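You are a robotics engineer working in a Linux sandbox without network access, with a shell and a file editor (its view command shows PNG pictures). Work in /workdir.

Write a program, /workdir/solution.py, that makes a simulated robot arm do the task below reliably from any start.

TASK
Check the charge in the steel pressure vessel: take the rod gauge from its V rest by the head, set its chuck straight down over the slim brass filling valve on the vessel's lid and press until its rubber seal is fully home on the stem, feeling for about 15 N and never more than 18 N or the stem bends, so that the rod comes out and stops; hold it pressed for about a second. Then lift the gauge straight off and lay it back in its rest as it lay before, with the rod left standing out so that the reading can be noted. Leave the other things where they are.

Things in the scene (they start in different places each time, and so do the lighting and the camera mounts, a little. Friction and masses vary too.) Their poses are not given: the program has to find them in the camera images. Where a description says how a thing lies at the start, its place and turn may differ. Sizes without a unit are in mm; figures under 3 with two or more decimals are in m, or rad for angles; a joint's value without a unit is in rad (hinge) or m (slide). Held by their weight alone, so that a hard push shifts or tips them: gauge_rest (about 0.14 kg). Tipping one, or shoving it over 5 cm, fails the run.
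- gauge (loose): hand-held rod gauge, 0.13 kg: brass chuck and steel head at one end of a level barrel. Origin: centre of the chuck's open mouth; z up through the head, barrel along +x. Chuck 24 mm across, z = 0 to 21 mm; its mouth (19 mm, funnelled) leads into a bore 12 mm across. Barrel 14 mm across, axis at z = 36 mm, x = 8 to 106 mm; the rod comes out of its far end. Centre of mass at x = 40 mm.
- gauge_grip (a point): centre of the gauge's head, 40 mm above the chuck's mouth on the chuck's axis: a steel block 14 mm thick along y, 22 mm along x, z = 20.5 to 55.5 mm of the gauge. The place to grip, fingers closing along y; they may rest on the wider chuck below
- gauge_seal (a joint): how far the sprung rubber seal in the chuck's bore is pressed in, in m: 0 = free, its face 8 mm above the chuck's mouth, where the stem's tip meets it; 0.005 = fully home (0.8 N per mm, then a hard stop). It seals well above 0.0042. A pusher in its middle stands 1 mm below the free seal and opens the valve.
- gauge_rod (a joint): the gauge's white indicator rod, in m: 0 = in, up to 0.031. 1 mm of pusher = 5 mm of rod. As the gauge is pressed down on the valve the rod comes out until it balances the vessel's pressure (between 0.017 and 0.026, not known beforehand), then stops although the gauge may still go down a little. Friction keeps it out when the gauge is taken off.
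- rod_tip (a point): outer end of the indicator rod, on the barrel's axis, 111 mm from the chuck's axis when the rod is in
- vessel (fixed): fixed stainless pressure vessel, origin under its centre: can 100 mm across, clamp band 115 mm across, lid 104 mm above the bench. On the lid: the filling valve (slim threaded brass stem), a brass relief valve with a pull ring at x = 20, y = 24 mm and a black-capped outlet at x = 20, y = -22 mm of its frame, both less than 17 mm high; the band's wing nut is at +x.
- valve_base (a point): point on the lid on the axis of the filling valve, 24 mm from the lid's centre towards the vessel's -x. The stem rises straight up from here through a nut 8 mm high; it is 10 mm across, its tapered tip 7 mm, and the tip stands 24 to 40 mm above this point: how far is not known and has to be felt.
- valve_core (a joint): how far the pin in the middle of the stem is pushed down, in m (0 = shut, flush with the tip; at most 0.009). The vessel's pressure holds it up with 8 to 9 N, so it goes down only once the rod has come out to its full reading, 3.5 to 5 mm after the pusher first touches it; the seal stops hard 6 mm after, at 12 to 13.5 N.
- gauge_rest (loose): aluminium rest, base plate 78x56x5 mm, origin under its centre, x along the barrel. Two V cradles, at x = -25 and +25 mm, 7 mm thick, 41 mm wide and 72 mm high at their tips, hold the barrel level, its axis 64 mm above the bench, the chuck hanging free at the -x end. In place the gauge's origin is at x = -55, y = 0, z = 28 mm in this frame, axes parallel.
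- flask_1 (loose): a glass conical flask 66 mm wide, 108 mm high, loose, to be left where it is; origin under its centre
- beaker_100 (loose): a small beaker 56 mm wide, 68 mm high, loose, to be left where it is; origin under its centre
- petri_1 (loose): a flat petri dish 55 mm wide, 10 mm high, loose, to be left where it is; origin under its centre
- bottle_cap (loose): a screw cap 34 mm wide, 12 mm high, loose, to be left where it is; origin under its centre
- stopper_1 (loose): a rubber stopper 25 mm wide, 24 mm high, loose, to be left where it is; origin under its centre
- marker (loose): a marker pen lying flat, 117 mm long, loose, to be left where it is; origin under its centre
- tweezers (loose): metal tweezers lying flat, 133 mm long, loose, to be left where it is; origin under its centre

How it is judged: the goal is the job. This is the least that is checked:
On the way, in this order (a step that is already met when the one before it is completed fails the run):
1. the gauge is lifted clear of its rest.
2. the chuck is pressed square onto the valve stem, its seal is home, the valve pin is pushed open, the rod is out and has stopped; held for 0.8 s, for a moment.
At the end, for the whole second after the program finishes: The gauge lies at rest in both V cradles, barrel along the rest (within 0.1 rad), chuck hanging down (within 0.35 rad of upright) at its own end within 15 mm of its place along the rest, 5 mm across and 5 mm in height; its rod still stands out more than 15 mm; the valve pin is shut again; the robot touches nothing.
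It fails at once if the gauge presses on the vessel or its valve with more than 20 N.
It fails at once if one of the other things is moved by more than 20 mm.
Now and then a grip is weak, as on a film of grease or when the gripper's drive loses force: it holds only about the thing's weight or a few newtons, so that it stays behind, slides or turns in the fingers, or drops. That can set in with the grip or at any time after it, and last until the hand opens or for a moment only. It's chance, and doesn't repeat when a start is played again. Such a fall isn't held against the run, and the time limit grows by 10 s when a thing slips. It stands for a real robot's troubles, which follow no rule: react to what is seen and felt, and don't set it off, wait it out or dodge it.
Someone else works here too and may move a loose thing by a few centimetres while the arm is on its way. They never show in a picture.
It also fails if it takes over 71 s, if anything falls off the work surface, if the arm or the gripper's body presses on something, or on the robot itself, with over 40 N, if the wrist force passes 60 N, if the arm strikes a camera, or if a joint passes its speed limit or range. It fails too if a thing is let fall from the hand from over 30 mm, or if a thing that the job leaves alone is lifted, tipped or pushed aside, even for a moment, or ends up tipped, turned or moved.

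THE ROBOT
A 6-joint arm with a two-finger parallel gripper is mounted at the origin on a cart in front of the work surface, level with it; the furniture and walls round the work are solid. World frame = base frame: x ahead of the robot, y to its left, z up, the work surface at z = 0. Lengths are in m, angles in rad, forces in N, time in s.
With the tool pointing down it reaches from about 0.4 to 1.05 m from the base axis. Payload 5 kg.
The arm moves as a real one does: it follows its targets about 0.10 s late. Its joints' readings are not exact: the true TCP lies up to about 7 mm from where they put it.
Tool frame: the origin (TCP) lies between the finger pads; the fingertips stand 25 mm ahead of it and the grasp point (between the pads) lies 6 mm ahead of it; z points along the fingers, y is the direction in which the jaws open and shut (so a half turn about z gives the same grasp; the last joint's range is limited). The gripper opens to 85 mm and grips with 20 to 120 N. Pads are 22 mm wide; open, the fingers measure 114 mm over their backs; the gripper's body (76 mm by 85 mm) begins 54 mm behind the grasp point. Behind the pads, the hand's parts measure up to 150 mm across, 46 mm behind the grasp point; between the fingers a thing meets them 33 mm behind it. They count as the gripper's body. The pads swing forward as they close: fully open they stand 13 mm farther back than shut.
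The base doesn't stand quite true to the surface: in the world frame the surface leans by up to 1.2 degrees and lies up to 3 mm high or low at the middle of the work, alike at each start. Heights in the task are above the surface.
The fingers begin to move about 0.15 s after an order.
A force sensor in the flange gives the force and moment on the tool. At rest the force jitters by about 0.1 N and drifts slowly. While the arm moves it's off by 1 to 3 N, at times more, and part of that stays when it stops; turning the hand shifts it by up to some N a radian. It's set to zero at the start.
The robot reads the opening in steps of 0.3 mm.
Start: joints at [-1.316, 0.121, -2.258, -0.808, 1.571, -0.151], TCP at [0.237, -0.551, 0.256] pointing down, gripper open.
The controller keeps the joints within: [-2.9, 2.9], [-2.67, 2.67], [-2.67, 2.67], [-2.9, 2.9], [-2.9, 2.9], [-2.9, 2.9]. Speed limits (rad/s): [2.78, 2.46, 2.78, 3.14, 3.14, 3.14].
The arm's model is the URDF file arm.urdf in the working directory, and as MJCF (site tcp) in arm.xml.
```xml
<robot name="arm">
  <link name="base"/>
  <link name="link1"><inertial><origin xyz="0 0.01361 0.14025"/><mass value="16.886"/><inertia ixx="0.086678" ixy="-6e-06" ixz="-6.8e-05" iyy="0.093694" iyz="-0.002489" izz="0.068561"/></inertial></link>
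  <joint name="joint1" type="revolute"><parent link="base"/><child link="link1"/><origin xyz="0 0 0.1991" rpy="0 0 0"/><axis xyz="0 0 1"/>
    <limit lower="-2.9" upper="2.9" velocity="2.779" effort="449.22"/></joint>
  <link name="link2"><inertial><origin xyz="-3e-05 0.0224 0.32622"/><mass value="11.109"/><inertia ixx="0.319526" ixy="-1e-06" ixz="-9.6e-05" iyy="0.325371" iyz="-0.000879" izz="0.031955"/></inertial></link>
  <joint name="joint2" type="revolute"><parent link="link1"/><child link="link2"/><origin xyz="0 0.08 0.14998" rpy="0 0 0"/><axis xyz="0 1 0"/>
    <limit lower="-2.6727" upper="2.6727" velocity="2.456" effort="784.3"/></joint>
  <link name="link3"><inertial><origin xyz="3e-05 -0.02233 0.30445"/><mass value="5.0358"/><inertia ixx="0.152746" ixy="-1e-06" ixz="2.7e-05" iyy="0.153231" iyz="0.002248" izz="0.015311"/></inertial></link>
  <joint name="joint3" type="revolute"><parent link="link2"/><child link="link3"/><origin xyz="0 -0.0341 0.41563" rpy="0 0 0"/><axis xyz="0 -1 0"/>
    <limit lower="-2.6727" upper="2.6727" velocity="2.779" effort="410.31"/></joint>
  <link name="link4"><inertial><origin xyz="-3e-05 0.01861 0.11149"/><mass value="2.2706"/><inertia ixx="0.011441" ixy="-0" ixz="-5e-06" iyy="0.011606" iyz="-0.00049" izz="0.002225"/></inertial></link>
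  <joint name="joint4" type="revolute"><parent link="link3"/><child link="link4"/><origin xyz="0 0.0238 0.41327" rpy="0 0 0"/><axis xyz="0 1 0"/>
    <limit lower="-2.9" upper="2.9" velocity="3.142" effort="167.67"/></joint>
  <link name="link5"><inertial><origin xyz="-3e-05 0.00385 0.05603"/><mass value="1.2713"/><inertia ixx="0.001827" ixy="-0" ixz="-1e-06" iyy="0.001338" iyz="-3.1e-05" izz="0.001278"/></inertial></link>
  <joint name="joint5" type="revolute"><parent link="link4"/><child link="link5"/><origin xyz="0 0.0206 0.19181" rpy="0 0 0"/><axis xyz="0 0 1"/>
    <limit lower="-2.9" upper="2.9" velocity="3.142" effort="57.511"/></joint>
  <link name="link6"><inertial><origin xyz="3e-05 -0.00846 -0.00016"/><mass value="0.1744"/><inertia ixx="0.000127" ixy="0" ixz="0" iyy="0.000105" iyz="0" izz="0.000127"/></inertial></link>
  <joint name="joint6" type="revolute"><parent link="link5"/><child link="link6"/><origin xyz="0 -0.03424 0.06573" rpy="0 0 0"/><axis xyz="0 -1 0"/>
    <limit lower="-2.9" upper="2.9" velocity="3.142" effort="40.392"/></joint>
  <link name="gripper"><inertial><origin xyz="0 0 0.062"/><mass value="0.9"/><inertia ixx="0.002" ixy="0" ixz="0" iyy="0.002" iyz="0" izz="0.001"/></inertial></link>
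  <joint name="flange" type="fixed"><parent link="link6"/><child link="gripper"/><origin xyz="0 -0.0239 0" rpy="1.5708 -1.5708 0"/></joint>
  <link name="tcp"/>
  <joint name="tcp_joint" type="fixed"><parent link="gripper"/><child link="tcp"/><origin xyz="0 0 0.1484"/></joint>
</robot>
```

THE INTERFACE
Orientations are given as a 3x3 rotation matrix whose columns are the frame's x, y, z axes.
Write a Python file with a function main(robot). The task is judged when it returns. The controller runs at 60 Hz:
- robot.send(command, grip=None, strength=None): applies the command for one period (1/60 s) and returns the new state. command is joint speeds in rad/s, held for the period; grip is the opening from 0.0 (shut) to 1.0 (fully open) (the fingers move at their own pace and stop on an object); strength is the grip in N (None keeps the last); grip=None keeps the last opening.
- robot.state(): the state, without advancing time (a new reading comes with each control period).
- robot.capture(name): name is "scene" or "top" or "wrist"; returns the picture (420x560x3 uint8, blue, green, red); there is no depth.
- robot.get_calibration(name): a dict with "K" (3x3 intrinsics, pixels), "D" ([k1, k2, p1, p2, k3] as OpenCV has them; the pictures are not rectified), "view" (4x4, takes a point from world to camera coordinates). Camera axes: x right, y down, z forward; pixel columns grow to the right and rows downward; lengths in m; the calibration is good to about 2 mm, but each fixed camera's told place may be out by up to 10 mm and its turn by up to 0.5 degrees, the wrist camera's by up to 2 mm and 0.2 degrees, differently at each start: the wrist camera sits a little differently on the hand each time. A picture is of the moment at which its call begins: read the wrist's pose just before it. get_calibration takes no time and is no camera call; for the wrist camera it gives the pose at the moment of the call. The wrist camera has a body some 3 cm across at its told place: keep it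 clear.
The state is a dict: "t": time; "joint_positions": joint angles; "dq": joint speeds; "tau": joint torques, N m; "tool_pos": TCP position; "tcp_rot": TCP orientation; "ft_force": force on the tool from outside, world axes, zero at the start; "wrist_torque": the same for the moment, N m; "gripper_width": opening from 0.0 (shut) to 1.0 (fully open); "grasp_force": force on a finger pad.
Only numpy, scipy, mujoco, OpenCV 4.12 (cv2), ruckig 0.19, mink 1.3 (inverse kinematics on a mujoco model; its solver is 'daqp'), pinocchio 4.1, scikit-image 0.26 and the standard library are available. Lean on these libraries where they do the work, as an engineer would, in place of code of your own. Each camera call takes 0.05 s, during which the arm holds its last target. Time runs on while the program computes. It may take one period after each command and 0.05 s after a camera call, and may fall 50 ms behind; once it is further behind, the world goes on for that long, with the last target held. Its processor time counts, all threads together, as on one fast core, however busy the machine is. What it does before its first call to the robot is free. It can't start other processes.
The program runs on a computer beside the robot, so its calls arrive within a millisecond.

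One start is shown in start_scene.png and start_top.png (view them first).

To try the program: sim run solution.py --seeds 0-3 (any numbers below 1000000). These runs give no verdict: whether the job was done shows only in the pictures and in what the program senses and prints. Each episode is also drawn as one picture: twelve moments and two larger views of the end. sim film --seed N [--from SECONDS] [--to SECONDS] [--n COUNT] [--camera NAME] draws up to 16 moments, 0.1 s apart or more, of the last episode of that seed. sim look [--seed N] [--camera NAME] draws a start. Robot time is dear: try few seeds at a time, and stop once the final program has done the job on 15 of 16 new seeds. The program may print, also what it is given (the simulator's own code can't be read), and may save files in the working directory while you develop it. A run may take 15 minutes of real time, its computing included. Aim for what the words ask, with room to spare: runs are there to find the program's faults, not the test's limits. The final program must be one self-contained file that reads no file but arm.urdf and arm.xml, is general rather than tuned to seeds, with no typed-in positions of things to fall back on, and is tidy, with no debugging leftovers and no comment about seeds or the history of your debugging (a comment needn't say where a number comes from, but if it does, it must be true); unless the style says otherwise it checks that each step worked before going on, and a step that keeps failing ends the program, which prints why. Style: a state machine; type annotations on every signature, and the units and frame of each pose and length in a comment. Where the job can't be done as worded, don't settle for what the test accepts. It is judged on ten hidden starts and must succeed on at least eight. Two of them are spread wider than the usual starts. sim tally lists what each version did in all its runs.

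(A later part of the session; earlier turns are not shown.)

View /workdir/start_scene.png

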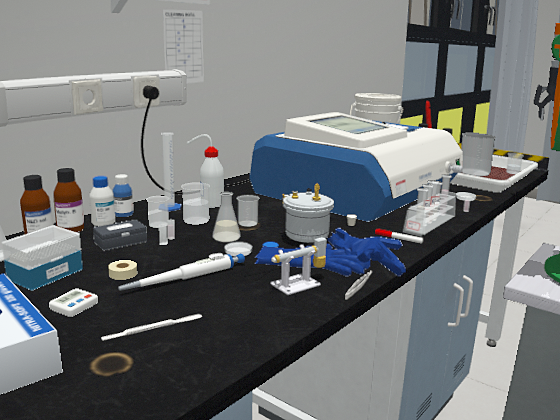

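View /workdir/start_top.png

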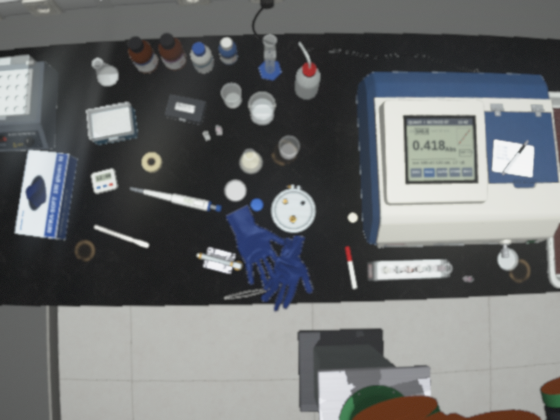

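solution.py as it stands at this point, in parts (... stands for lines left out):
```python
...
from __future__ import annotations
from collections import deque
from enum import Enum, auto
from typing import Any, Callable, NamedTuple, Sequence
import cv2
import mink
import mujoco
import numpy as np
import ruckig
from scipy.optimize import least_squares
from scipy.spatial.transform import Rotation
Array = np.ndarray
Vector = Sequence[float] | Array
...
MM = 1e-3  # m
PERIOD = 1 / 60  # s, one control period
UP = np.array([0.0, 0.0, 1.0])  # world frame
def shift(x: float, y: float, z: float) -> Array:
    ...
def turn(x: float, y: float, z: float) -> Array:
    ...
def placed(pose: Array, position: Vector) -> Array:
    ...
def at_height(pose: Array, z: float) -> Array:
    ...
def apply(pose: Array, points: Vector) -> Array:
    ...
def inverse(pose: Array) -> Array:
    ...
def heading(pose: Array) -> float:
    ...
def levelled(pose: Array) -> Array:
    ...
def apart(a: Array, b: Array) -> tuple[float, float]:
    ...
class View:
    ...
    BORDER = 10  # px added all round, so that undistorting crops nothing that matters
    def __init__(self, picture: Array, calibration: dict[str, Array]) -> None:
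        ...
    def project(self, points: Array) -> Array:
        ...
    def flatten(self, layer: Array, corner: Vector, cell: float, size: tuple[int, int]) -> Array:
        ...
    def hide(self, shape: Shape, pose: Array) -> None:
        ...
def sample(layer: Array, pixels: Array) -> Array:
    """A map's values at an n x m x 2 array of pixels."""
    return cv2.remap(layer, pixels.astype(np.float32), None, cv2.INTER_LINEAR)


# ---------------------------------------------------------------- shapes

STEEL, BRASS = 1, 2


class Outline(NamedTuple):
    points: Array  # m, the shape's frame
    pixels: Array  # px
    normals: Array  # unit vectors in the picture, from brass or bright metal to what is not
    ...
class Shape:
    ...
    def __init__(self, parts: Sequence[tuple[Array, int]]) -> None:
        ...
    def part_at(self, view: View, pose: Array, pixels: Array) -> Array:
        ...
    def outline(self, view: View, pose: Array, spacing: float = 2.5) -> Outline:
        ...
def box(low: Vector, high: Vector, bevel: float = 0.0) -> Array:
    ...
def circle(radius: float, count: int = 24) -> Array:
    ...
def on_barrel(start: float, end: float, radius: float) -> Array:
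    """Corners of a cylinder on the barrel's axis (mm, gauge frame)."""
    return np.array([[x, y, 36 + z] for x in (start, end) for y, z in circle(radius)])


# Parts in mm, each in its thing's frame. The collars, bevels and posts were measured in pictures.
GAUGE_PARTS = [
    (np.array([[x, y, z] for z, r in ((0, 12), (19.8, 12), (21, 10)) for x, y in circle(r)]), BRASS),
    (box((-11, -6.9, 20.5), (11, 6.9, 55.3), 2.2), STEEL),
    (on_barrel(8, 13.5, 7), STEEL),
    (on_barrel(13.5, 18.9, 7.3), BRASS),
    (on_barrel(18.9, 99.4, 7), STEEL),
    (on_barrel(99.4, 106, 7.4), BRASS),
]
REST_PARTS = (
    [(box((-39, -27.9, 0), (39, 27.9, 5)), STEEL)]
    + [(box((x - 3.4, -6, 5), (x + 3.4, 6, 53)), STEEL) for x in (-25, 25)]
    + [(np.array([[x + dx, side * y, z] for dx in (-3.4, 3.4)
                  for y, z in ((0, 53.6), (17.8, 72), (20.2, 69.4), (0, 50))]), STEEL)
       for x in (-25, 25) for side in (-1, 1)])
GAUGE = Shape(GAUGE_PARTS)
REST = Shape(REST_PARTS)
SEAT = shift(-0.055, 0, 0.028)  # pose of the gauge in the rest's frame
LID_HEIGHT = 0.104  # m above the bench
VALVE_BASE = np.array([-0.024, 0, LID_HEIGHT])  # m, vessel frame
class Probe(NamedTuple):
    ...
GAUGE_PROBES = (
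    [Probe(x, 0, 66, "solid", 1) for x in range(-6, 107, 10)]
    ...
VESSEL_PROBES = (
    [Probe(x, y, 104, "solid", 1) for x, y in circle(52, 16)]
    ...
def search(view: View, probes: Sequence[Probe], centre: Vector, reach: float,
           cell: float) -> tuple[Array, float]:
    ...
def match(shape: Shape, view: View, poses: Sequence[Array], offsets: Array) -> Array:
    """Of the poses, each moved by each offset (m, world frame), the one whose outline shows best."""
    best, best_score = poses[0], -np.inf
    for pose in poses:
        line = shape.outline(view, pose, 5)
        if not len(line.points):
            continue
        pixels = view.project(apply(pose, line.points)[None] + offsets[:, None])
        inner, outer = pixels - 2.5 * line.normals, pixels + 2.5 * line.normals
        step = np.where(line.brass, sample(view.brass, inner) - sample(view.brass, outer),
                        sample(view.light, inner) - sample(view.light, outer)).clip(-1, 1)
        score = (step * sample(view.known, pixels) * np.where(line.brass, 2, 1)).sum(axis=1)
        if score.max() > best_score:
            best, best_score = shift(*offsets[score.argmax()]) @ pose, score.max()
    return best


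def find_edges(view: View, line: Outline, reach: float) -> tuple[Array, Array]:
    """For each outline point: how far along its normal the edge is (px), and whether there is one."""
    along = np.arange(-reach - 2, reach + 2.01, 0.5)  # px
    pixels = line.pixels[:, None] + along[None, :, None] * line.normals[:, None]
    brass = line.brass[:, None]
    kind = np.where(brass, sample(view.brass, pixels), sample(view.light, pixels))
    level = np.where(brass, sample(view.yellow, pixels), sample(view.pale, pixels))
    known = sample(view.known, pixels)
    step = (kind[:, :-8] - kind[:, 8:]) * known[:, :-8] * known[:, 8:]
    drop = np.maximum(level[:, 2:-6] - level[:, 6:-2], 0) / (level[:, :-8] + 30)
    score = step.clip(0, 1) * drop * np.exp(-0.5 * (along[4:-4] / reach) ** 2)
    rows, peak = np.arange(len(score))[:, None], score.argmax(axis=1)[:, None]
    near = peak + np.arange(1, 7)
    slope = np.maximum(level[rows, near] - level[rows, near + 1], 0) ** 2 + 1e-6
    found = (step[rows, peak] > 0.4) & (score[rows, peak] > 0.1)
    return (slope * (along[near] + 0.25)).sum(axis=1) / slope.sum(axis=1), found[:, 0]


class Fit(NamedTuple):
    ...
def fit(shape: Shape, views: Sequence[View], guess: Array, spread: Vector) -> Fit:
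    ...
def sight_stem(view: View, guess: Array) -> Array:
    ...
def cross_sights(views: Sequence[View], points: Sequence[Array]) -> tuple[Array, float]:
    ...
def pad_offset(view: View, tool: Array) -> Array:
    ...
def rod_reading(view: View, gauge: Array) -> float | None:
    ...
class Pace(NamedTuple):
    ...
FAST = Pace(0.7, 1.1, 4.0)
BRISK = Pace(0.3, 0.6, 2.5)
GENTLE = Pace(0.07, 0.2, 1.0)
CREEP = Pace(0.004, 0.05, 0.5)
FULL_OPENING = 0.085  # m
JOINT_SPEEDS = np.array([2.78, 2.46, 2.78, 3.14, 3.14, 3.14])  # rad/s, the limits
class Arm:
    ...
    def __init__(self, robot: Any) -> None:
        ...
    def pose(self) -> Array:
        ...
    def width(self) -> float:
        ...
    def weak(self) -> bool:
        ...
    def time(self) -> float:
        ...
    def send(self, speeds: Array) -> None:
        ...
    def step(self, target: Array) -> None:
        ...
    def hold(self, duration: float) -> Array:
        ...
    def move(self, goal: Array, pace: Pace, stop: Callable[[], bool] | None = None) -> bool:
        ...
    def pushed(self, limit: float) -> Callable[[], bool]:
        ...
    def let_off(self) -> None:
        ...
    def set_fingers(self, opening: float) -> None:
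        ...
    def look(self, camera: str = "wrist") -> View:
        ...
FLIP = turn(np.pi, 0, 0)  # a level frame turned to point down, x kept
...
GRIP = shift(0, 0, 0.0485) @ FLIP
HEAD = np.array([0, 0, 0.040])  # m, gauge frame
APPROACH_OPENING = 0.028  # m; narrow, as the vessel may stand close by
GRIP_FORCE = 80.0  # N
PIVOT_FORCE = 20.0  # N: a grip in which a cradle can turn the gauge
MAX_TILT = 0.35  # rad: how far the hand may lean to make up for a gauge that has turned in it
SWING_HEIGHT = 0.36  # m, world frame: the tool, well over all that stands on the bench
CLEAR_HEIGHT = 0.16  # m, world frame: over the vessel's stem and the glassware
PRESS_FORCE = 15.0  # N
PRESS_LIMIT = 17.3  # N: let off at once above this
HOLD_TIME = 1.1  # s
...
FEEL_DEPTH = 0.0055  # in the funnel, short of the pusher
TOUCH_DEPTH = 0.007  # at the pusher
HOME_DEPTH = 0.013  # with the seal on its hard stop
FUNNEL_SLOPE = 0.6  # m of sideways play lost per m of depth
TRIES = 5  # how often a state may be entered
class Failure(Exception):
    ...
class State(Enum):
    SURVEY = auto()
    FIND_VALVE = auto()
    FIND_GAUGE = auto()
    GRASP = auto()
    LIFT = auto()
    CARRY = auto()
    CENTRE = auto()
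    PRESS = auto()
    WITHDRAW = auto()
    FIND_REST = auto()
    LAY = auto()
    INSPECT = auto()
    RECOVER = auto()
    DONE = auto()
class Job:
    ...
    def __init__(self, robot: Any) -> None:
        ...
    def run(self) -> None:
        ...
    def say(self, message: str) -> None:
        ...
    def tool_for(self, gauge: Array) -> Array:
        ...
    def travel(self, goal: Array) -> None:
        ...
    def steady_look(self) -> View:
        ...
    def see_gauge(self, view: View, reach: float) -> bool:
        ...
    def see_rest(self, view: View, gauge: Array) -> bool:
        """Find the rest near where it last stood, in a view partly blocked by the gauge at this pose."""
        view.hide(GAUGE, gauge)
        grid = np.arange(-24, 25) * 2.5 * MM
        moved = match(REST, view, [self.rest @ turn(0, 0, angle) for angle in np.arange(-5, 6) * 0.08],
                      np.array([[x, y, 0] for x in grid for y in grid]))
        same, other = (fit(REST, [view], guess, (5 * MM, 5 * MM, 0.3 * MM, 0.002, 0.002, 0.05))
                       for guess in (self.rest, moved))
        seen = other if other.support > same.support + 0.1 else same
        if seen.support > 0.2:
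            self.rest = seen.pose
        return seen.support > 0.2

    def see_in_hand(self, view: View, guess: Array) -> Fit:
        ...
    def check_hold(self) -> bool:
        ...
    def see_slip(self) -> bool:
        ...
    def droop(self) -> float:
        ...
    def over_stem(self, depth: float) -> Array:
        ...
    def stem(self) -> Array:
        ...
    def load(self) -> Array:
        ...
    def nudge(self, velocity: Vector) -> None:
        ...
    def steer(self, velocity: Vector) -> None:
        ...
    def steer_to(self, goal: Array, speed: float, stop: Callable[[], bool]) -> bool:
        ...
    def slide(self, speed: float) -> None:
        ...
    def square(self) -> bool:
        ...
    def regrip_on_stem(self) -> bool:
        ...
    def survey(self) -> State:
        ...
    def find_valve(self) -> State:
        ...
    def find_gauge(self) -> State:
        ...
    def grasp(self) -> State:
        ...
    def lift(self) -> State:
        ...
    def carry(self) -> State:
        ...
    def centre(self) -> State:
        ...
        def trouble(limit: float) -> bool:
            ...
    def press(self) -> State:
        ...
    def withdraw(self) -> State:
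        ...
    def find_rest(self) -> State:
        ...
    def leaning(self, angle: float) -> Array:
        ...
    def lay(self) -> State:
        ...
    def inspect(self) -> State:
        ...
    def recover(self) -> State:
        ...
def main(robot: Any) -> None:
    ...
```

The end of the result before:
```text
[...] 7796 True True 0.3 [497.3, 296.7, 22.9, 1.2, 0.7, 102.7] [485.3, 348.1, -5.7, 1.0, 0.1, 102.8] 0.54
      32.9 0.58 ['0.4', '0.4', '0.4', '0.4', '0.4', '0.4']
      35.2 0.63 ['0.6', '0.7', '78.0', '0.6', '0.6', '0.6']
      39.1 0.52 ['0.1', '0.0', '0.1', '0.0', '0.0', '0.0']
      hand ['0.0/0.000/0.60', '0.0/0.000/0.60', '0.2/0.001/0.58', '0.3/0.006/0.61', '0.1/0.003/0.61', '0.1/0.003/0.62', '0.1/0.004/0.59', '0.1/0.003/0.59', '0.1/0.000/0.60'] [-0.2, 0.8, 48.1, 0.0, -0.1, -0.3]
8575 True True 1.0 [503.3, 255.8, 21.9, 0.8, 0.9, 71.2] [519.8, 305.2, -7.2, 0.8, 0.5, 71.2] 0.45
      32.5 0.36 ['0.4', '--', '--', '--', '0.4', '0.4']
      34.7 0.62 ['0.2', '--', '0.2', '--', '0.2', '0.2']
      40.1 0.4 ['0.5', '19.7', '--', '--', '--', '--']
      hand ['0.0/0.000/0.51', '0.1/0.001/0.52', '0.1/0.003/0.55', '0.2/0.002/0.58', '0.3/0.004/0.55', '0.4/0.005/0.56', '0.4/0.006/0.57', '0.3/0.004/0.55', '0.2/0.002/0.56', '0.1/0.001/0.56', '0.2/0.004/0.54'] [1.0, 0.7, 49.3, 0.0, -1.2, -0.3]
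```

```bash
cd /workdir; python - <<'E'
s=open('solution.py').read()
def sub(a,b):
    global s
    assert a in s,a
    s=s.replace(a,b)
sub('''                        sample(view.light, inner) - sample(view.light, outer)).clip(-1, 1)
''','''                        (sample(view.light, inner) - sample(view.light, outer)).clip(0, 1)
                        * sample(view.solid, inner))
''')
sub('''    step = (kind[:, :-8] - kind[:, 8:]) * known[:, :-8] * known[:, 8:]
''','''    inside = np.where(brass, 1, sample(view.solid, pixels))
    step = (kind[:, :-8] - kind[:, 8:]) * (inside * known)[:, :-8] * known[:, 8:]
''')
sub("STEEL, BRASS = 1, 2","STEEL, BRASS, PLATE = 1, 2, 3  # the rest's base plate counts apart, as things may cover it")
sub("[(box((-39, -27.9, 0), (39, 27.9, 5)), STEEL)]","[(box((-39, -27.9, 0), (39, 27.9, 5)), PLATE)]")
sub("grid = np.arange(-24, 25) * 2.5 * MM","grid = np.arange(-30, 31) * 2 * MM")
open('solution.py','w').write(s)
E
time python dev/t2.py | cut -c1-200
```

```text
0672 True True 1.2 [421.7, 289.7, 23.1, 0.7, 0.3, 71.7] [438.4, 340.6, -5.3, 0.5, 0.8, 71.7] 0.61
      31.5 0.54 ['0.3', '0.3', '0.3', '0.3', '0.3', '0.3']
      33.8 0.53 ['0.3', '0.3', '0.3', '0.3', '0.3', '0.3']
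      39.7 0.63 ['0.1', '0.1', '0.1', '0.1', '0.1', '0.1']
      hand ['0.0/0.000/0.63', '0.1/0.000/0.63', '0.1/0.001/0.58', '0.0/0.001/0.59', '0.1/0.001/0.60', '0.1/0.001/0.59', '0.1/0.001/0.59', '0.1/0.000/0.59', '0.1/0.000/0.59', '0.0/0.001/0.60'] [-0.1, 0
0907 True True 0.3 [445.9, 298.0, 24.2, 0.8, 0.7, 84.4] [450.9, 354.8, -4.6, 0.9, 0.6, 84.5] 0.62
      31.8 0.59 ['0.1', '0.1', '0.1', '0.1', '0.1', '0.2']
      34.0 0.51 ['0.2', '0.2', '0.2', '0.2', '0.2', '0.2']
      39.4 0.57 ['0.3', '0.3', '0.3', '0.3', '0.3', '0.3']
      hand ['0.0/0.000/0.62', '0.0/0.000/0.62', '0.1/0.004/0.60', '0.1/0.004/0.57', '0.1/0.001/0.56', '0.1/0.003/0.56', '0.1/0.001/0.57', '0.1/0.003/0.56', '0.7/0.010/0.57', '0.7/0.010/0.57', '0.1/0.0
1161 True True 0.4 [644.6, 244.7, 21.3, 1.0, 0.7, 107.0] [627.9, 297.7, -7.9, 0.9, 0.1, 107.0] 0.82
      31.2 0.66 ['0.3', '0.3', '0.3', '0.3', '0.3', '0.3']
      33.5 0.72 ['0.3', '0.3', '0.3', '0.3', '0.3', '0.3']
      38.8 0.76 ['0.6', '0.6', '0.6', '0.6', '0.6', '0.6']
      hand ['0.0/0.000/0.69', '0.1/0.000/0.68', '0.1/0.002/0.68', '0.2/0.004/0.66', '0.1/0.000/0.60', '0.3/0.005/0.61', '0.2/0.004/0.61', '0.3/0.004/0.61', '0.2/0.003/0.68', '0.1/0.002/0.66', '0.2/0.0
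4638 True True 0.7 [533.1, 231.9, 22.7, 1.0, 1.3, 88.1] [534.6, 290.3, -6.5, 0.9, 0.3, 88.1] 0.65
      33.3 0.58 ['1.3', '1.3', '1.3', '1.3', '1.3', '1.3']
      35.6 0.72 ['0.9', '0.9', '0.9', '0.9', '0.9', '0.9']
      39.4 0.67 ['1.0', '1.0', '1.0', '1.0', '1.0', '1.0']
      hand ['0.0/0.000/0.65', '0.1/0.002/0.68', '0.2/0.004/0.69', '0.2/0.005/0.59', '0.2/0.002/0.56', '0.1/0.002/0.58', '0.1/0.002/0.68', '0.1/0.002/0.66', '0.2/0.003/0.68'] [-0.2, -1.1, 47.9, 0.0, -0
5132 True True 0.6 [511.6, 290.1, 22.5, 0.8, 0.4, 86.2] [515.4, 344.9, -6.0, 0.3, 0.5, 86.3] 0.51
      31.2 0.56 ['0.1', '0.1', '0.1', '0.1', '0.1', '0.1']
      33.5 0.57 ['0.2', '0.2', '0.2', '0.2', '0.2', '0.2']
      38.9 0.52 ['0.8', '0.7', '0.8', '0.7', '0.8', '0.8']
      hand ['0.0/0.000/0.58', '0.1/0.001/0.60', '0.1/0.003/0.59', '0.2/0.005/0.62', '0.2/0.004/0.60', '0.2/0.001/0.57', '0.3/0.006/0.60', '0.1/0.001/0.57', '0.2/0.005/0.61', '0.2/0.005/0.60', '0.2/0.0
5897 True True 0.5 [593.1, 150.8, 22.7, 1.0, 0.2, 111.4] [572.4, 202.6, -5.9, 0.8, -0.2, 111.4] 0.75
      32.5 0.68 ['0.7', '0.7', '0.7', '0.7', '0.7', '0.7']
      34.8 0.66 ['0.4', '0.4', '0.4', '0.4', '0.4', '0.4']
      40.1 0.77 ['0.5', '0.5', '0.5', '0.5', '0.5', '0.5']
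      hand ['0.0/0.000/0.60', '0.1/0.001/0.58', '0.1/0.002/0.57', '0.2/0.005/0.62', '0.5/0.010/0.52', '0.7/0.014/0.54', '0.9/0.018/0.55', '0.3/0.006/0.52', '0.3/0.006/0.62', '0.2/0.006/0.62', '0.3/0.0
6858 True True 0.8 [474.6, 299.0, 20.9, 1.0, 0.6, 77.3] [486.2, 352.0, -7.7, 0.8, 0.8, 77.4] 0.57
      31.2 0.56 ['0.3', '0.3', '0.3', '0.3', '0.3', '0.3']
      33.5 0.57 ['0.1', '0.1', '0.1', '0.1', '0.1', '0.1']
      38.9 0.56 ['0.0', '0.0', '0.0', '0.0', '0.1', '0.1']
      hand ['0.0/0.000/0.56', '0.1/0.000/0.56', '0.1/0.003/0.55', '0.3/0.008/0.56', '0.3/0.007/0.57', '0.2/0.005/0.56', '0.1/0.004/0.58', '0.2/0.007/0.56', '0.7/0.015/0.60', '0.7/0.016/0.58', '0.2/0.0
7358 True True 0.1 [560.8, 83.5, 23.8, 1.0, 0.8, 76.6] [573.6, 139.5, -5.2, 1.0, 0.4, 76.6] 0.77
      31.8 0.71 ['1.2', '1.2', '1.2', '1.2', '1.2', '1.2']
      34.1 0.75 ['0.6', '0.6', '0.6', '0.6', '0.6', '0.6']
      40.1 0.82 ['1.0', '1.0', '1.0', '1.0', '1.0', '1.0']
      hand ['0.0/0.000/0.64', '0.1/0.002/0.63', '0.1/0.001/0.63', '0.3/0.003/0.58', '0.3/0.004/0.59', '0.4/0.006/0.59', '0.4/0.005/0.60', '0.1/0.003/0.63', '0.1/0.003/0.65', '0.1/0.002/0.64'] [-0.1, 0
7796 True True 0.3 [497.3, 296.7, 22.9, 1.2, 0.7, 102.7] [485.3, 348.1, -5.7, 1.0, 0.1, 102.8] 0.52
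      32.9 0.52 ['0.4', '0.4', '0.4', '0.4', '0.4', '0.4']
      35.2 0.55 ['0.7', '0.7', '0.7', '0.7', '0.7', '0.7']
      39.1 0.53 ['0.1', '0.1', '0.1', '0.0', '0.0', '0.1']
      hand ['0.0/0.000/0.60', '0.0/0.000/0.60', '0.2/0.001/0.59', '0.3/0.006/0.61', '0.1/0.003/0.61', '0.2/0.003/0.62', '0.1/0.003/0.59', '0.1/0.003/0.59', '0.1/0.000/0.60'] [-0.2, 0.8, 48.1, 0.0, -0.
8575 True True 1.0 [503.3, 255.8, 21.9, 0.8, 0.8, 71.2] [519.9, 305.2, -7.1, 0.6, 0.5, 71.2] 0.49
      32.5 0.48 ['0.2', '0.2', '0.2', '0.2', '0.2', '0.2']
      34.7 0.64 ['0.2', '0.2', '0.2', '0.2', '0.2', '0.2']
      40.1 0.47 ['0.5', '0.5', '0.5', '0.5', '0.5', '0.5']
      hand ['0.0/0.000/0.51', '0.1/0.001/0.53', '0.1/0.003/0.55', '0.2/0.002/0.58', '0.3/0.004/0.55', '0.4/0.005/0.56', '0.4/0.006/0.57', '0.3/0.004/0.55', '0.2/0.002/0.56', '0.2/0.001/0.56', '0.2/0.0

real	1m25.188s
user	1m22.449s
sys	0m3.307s
```

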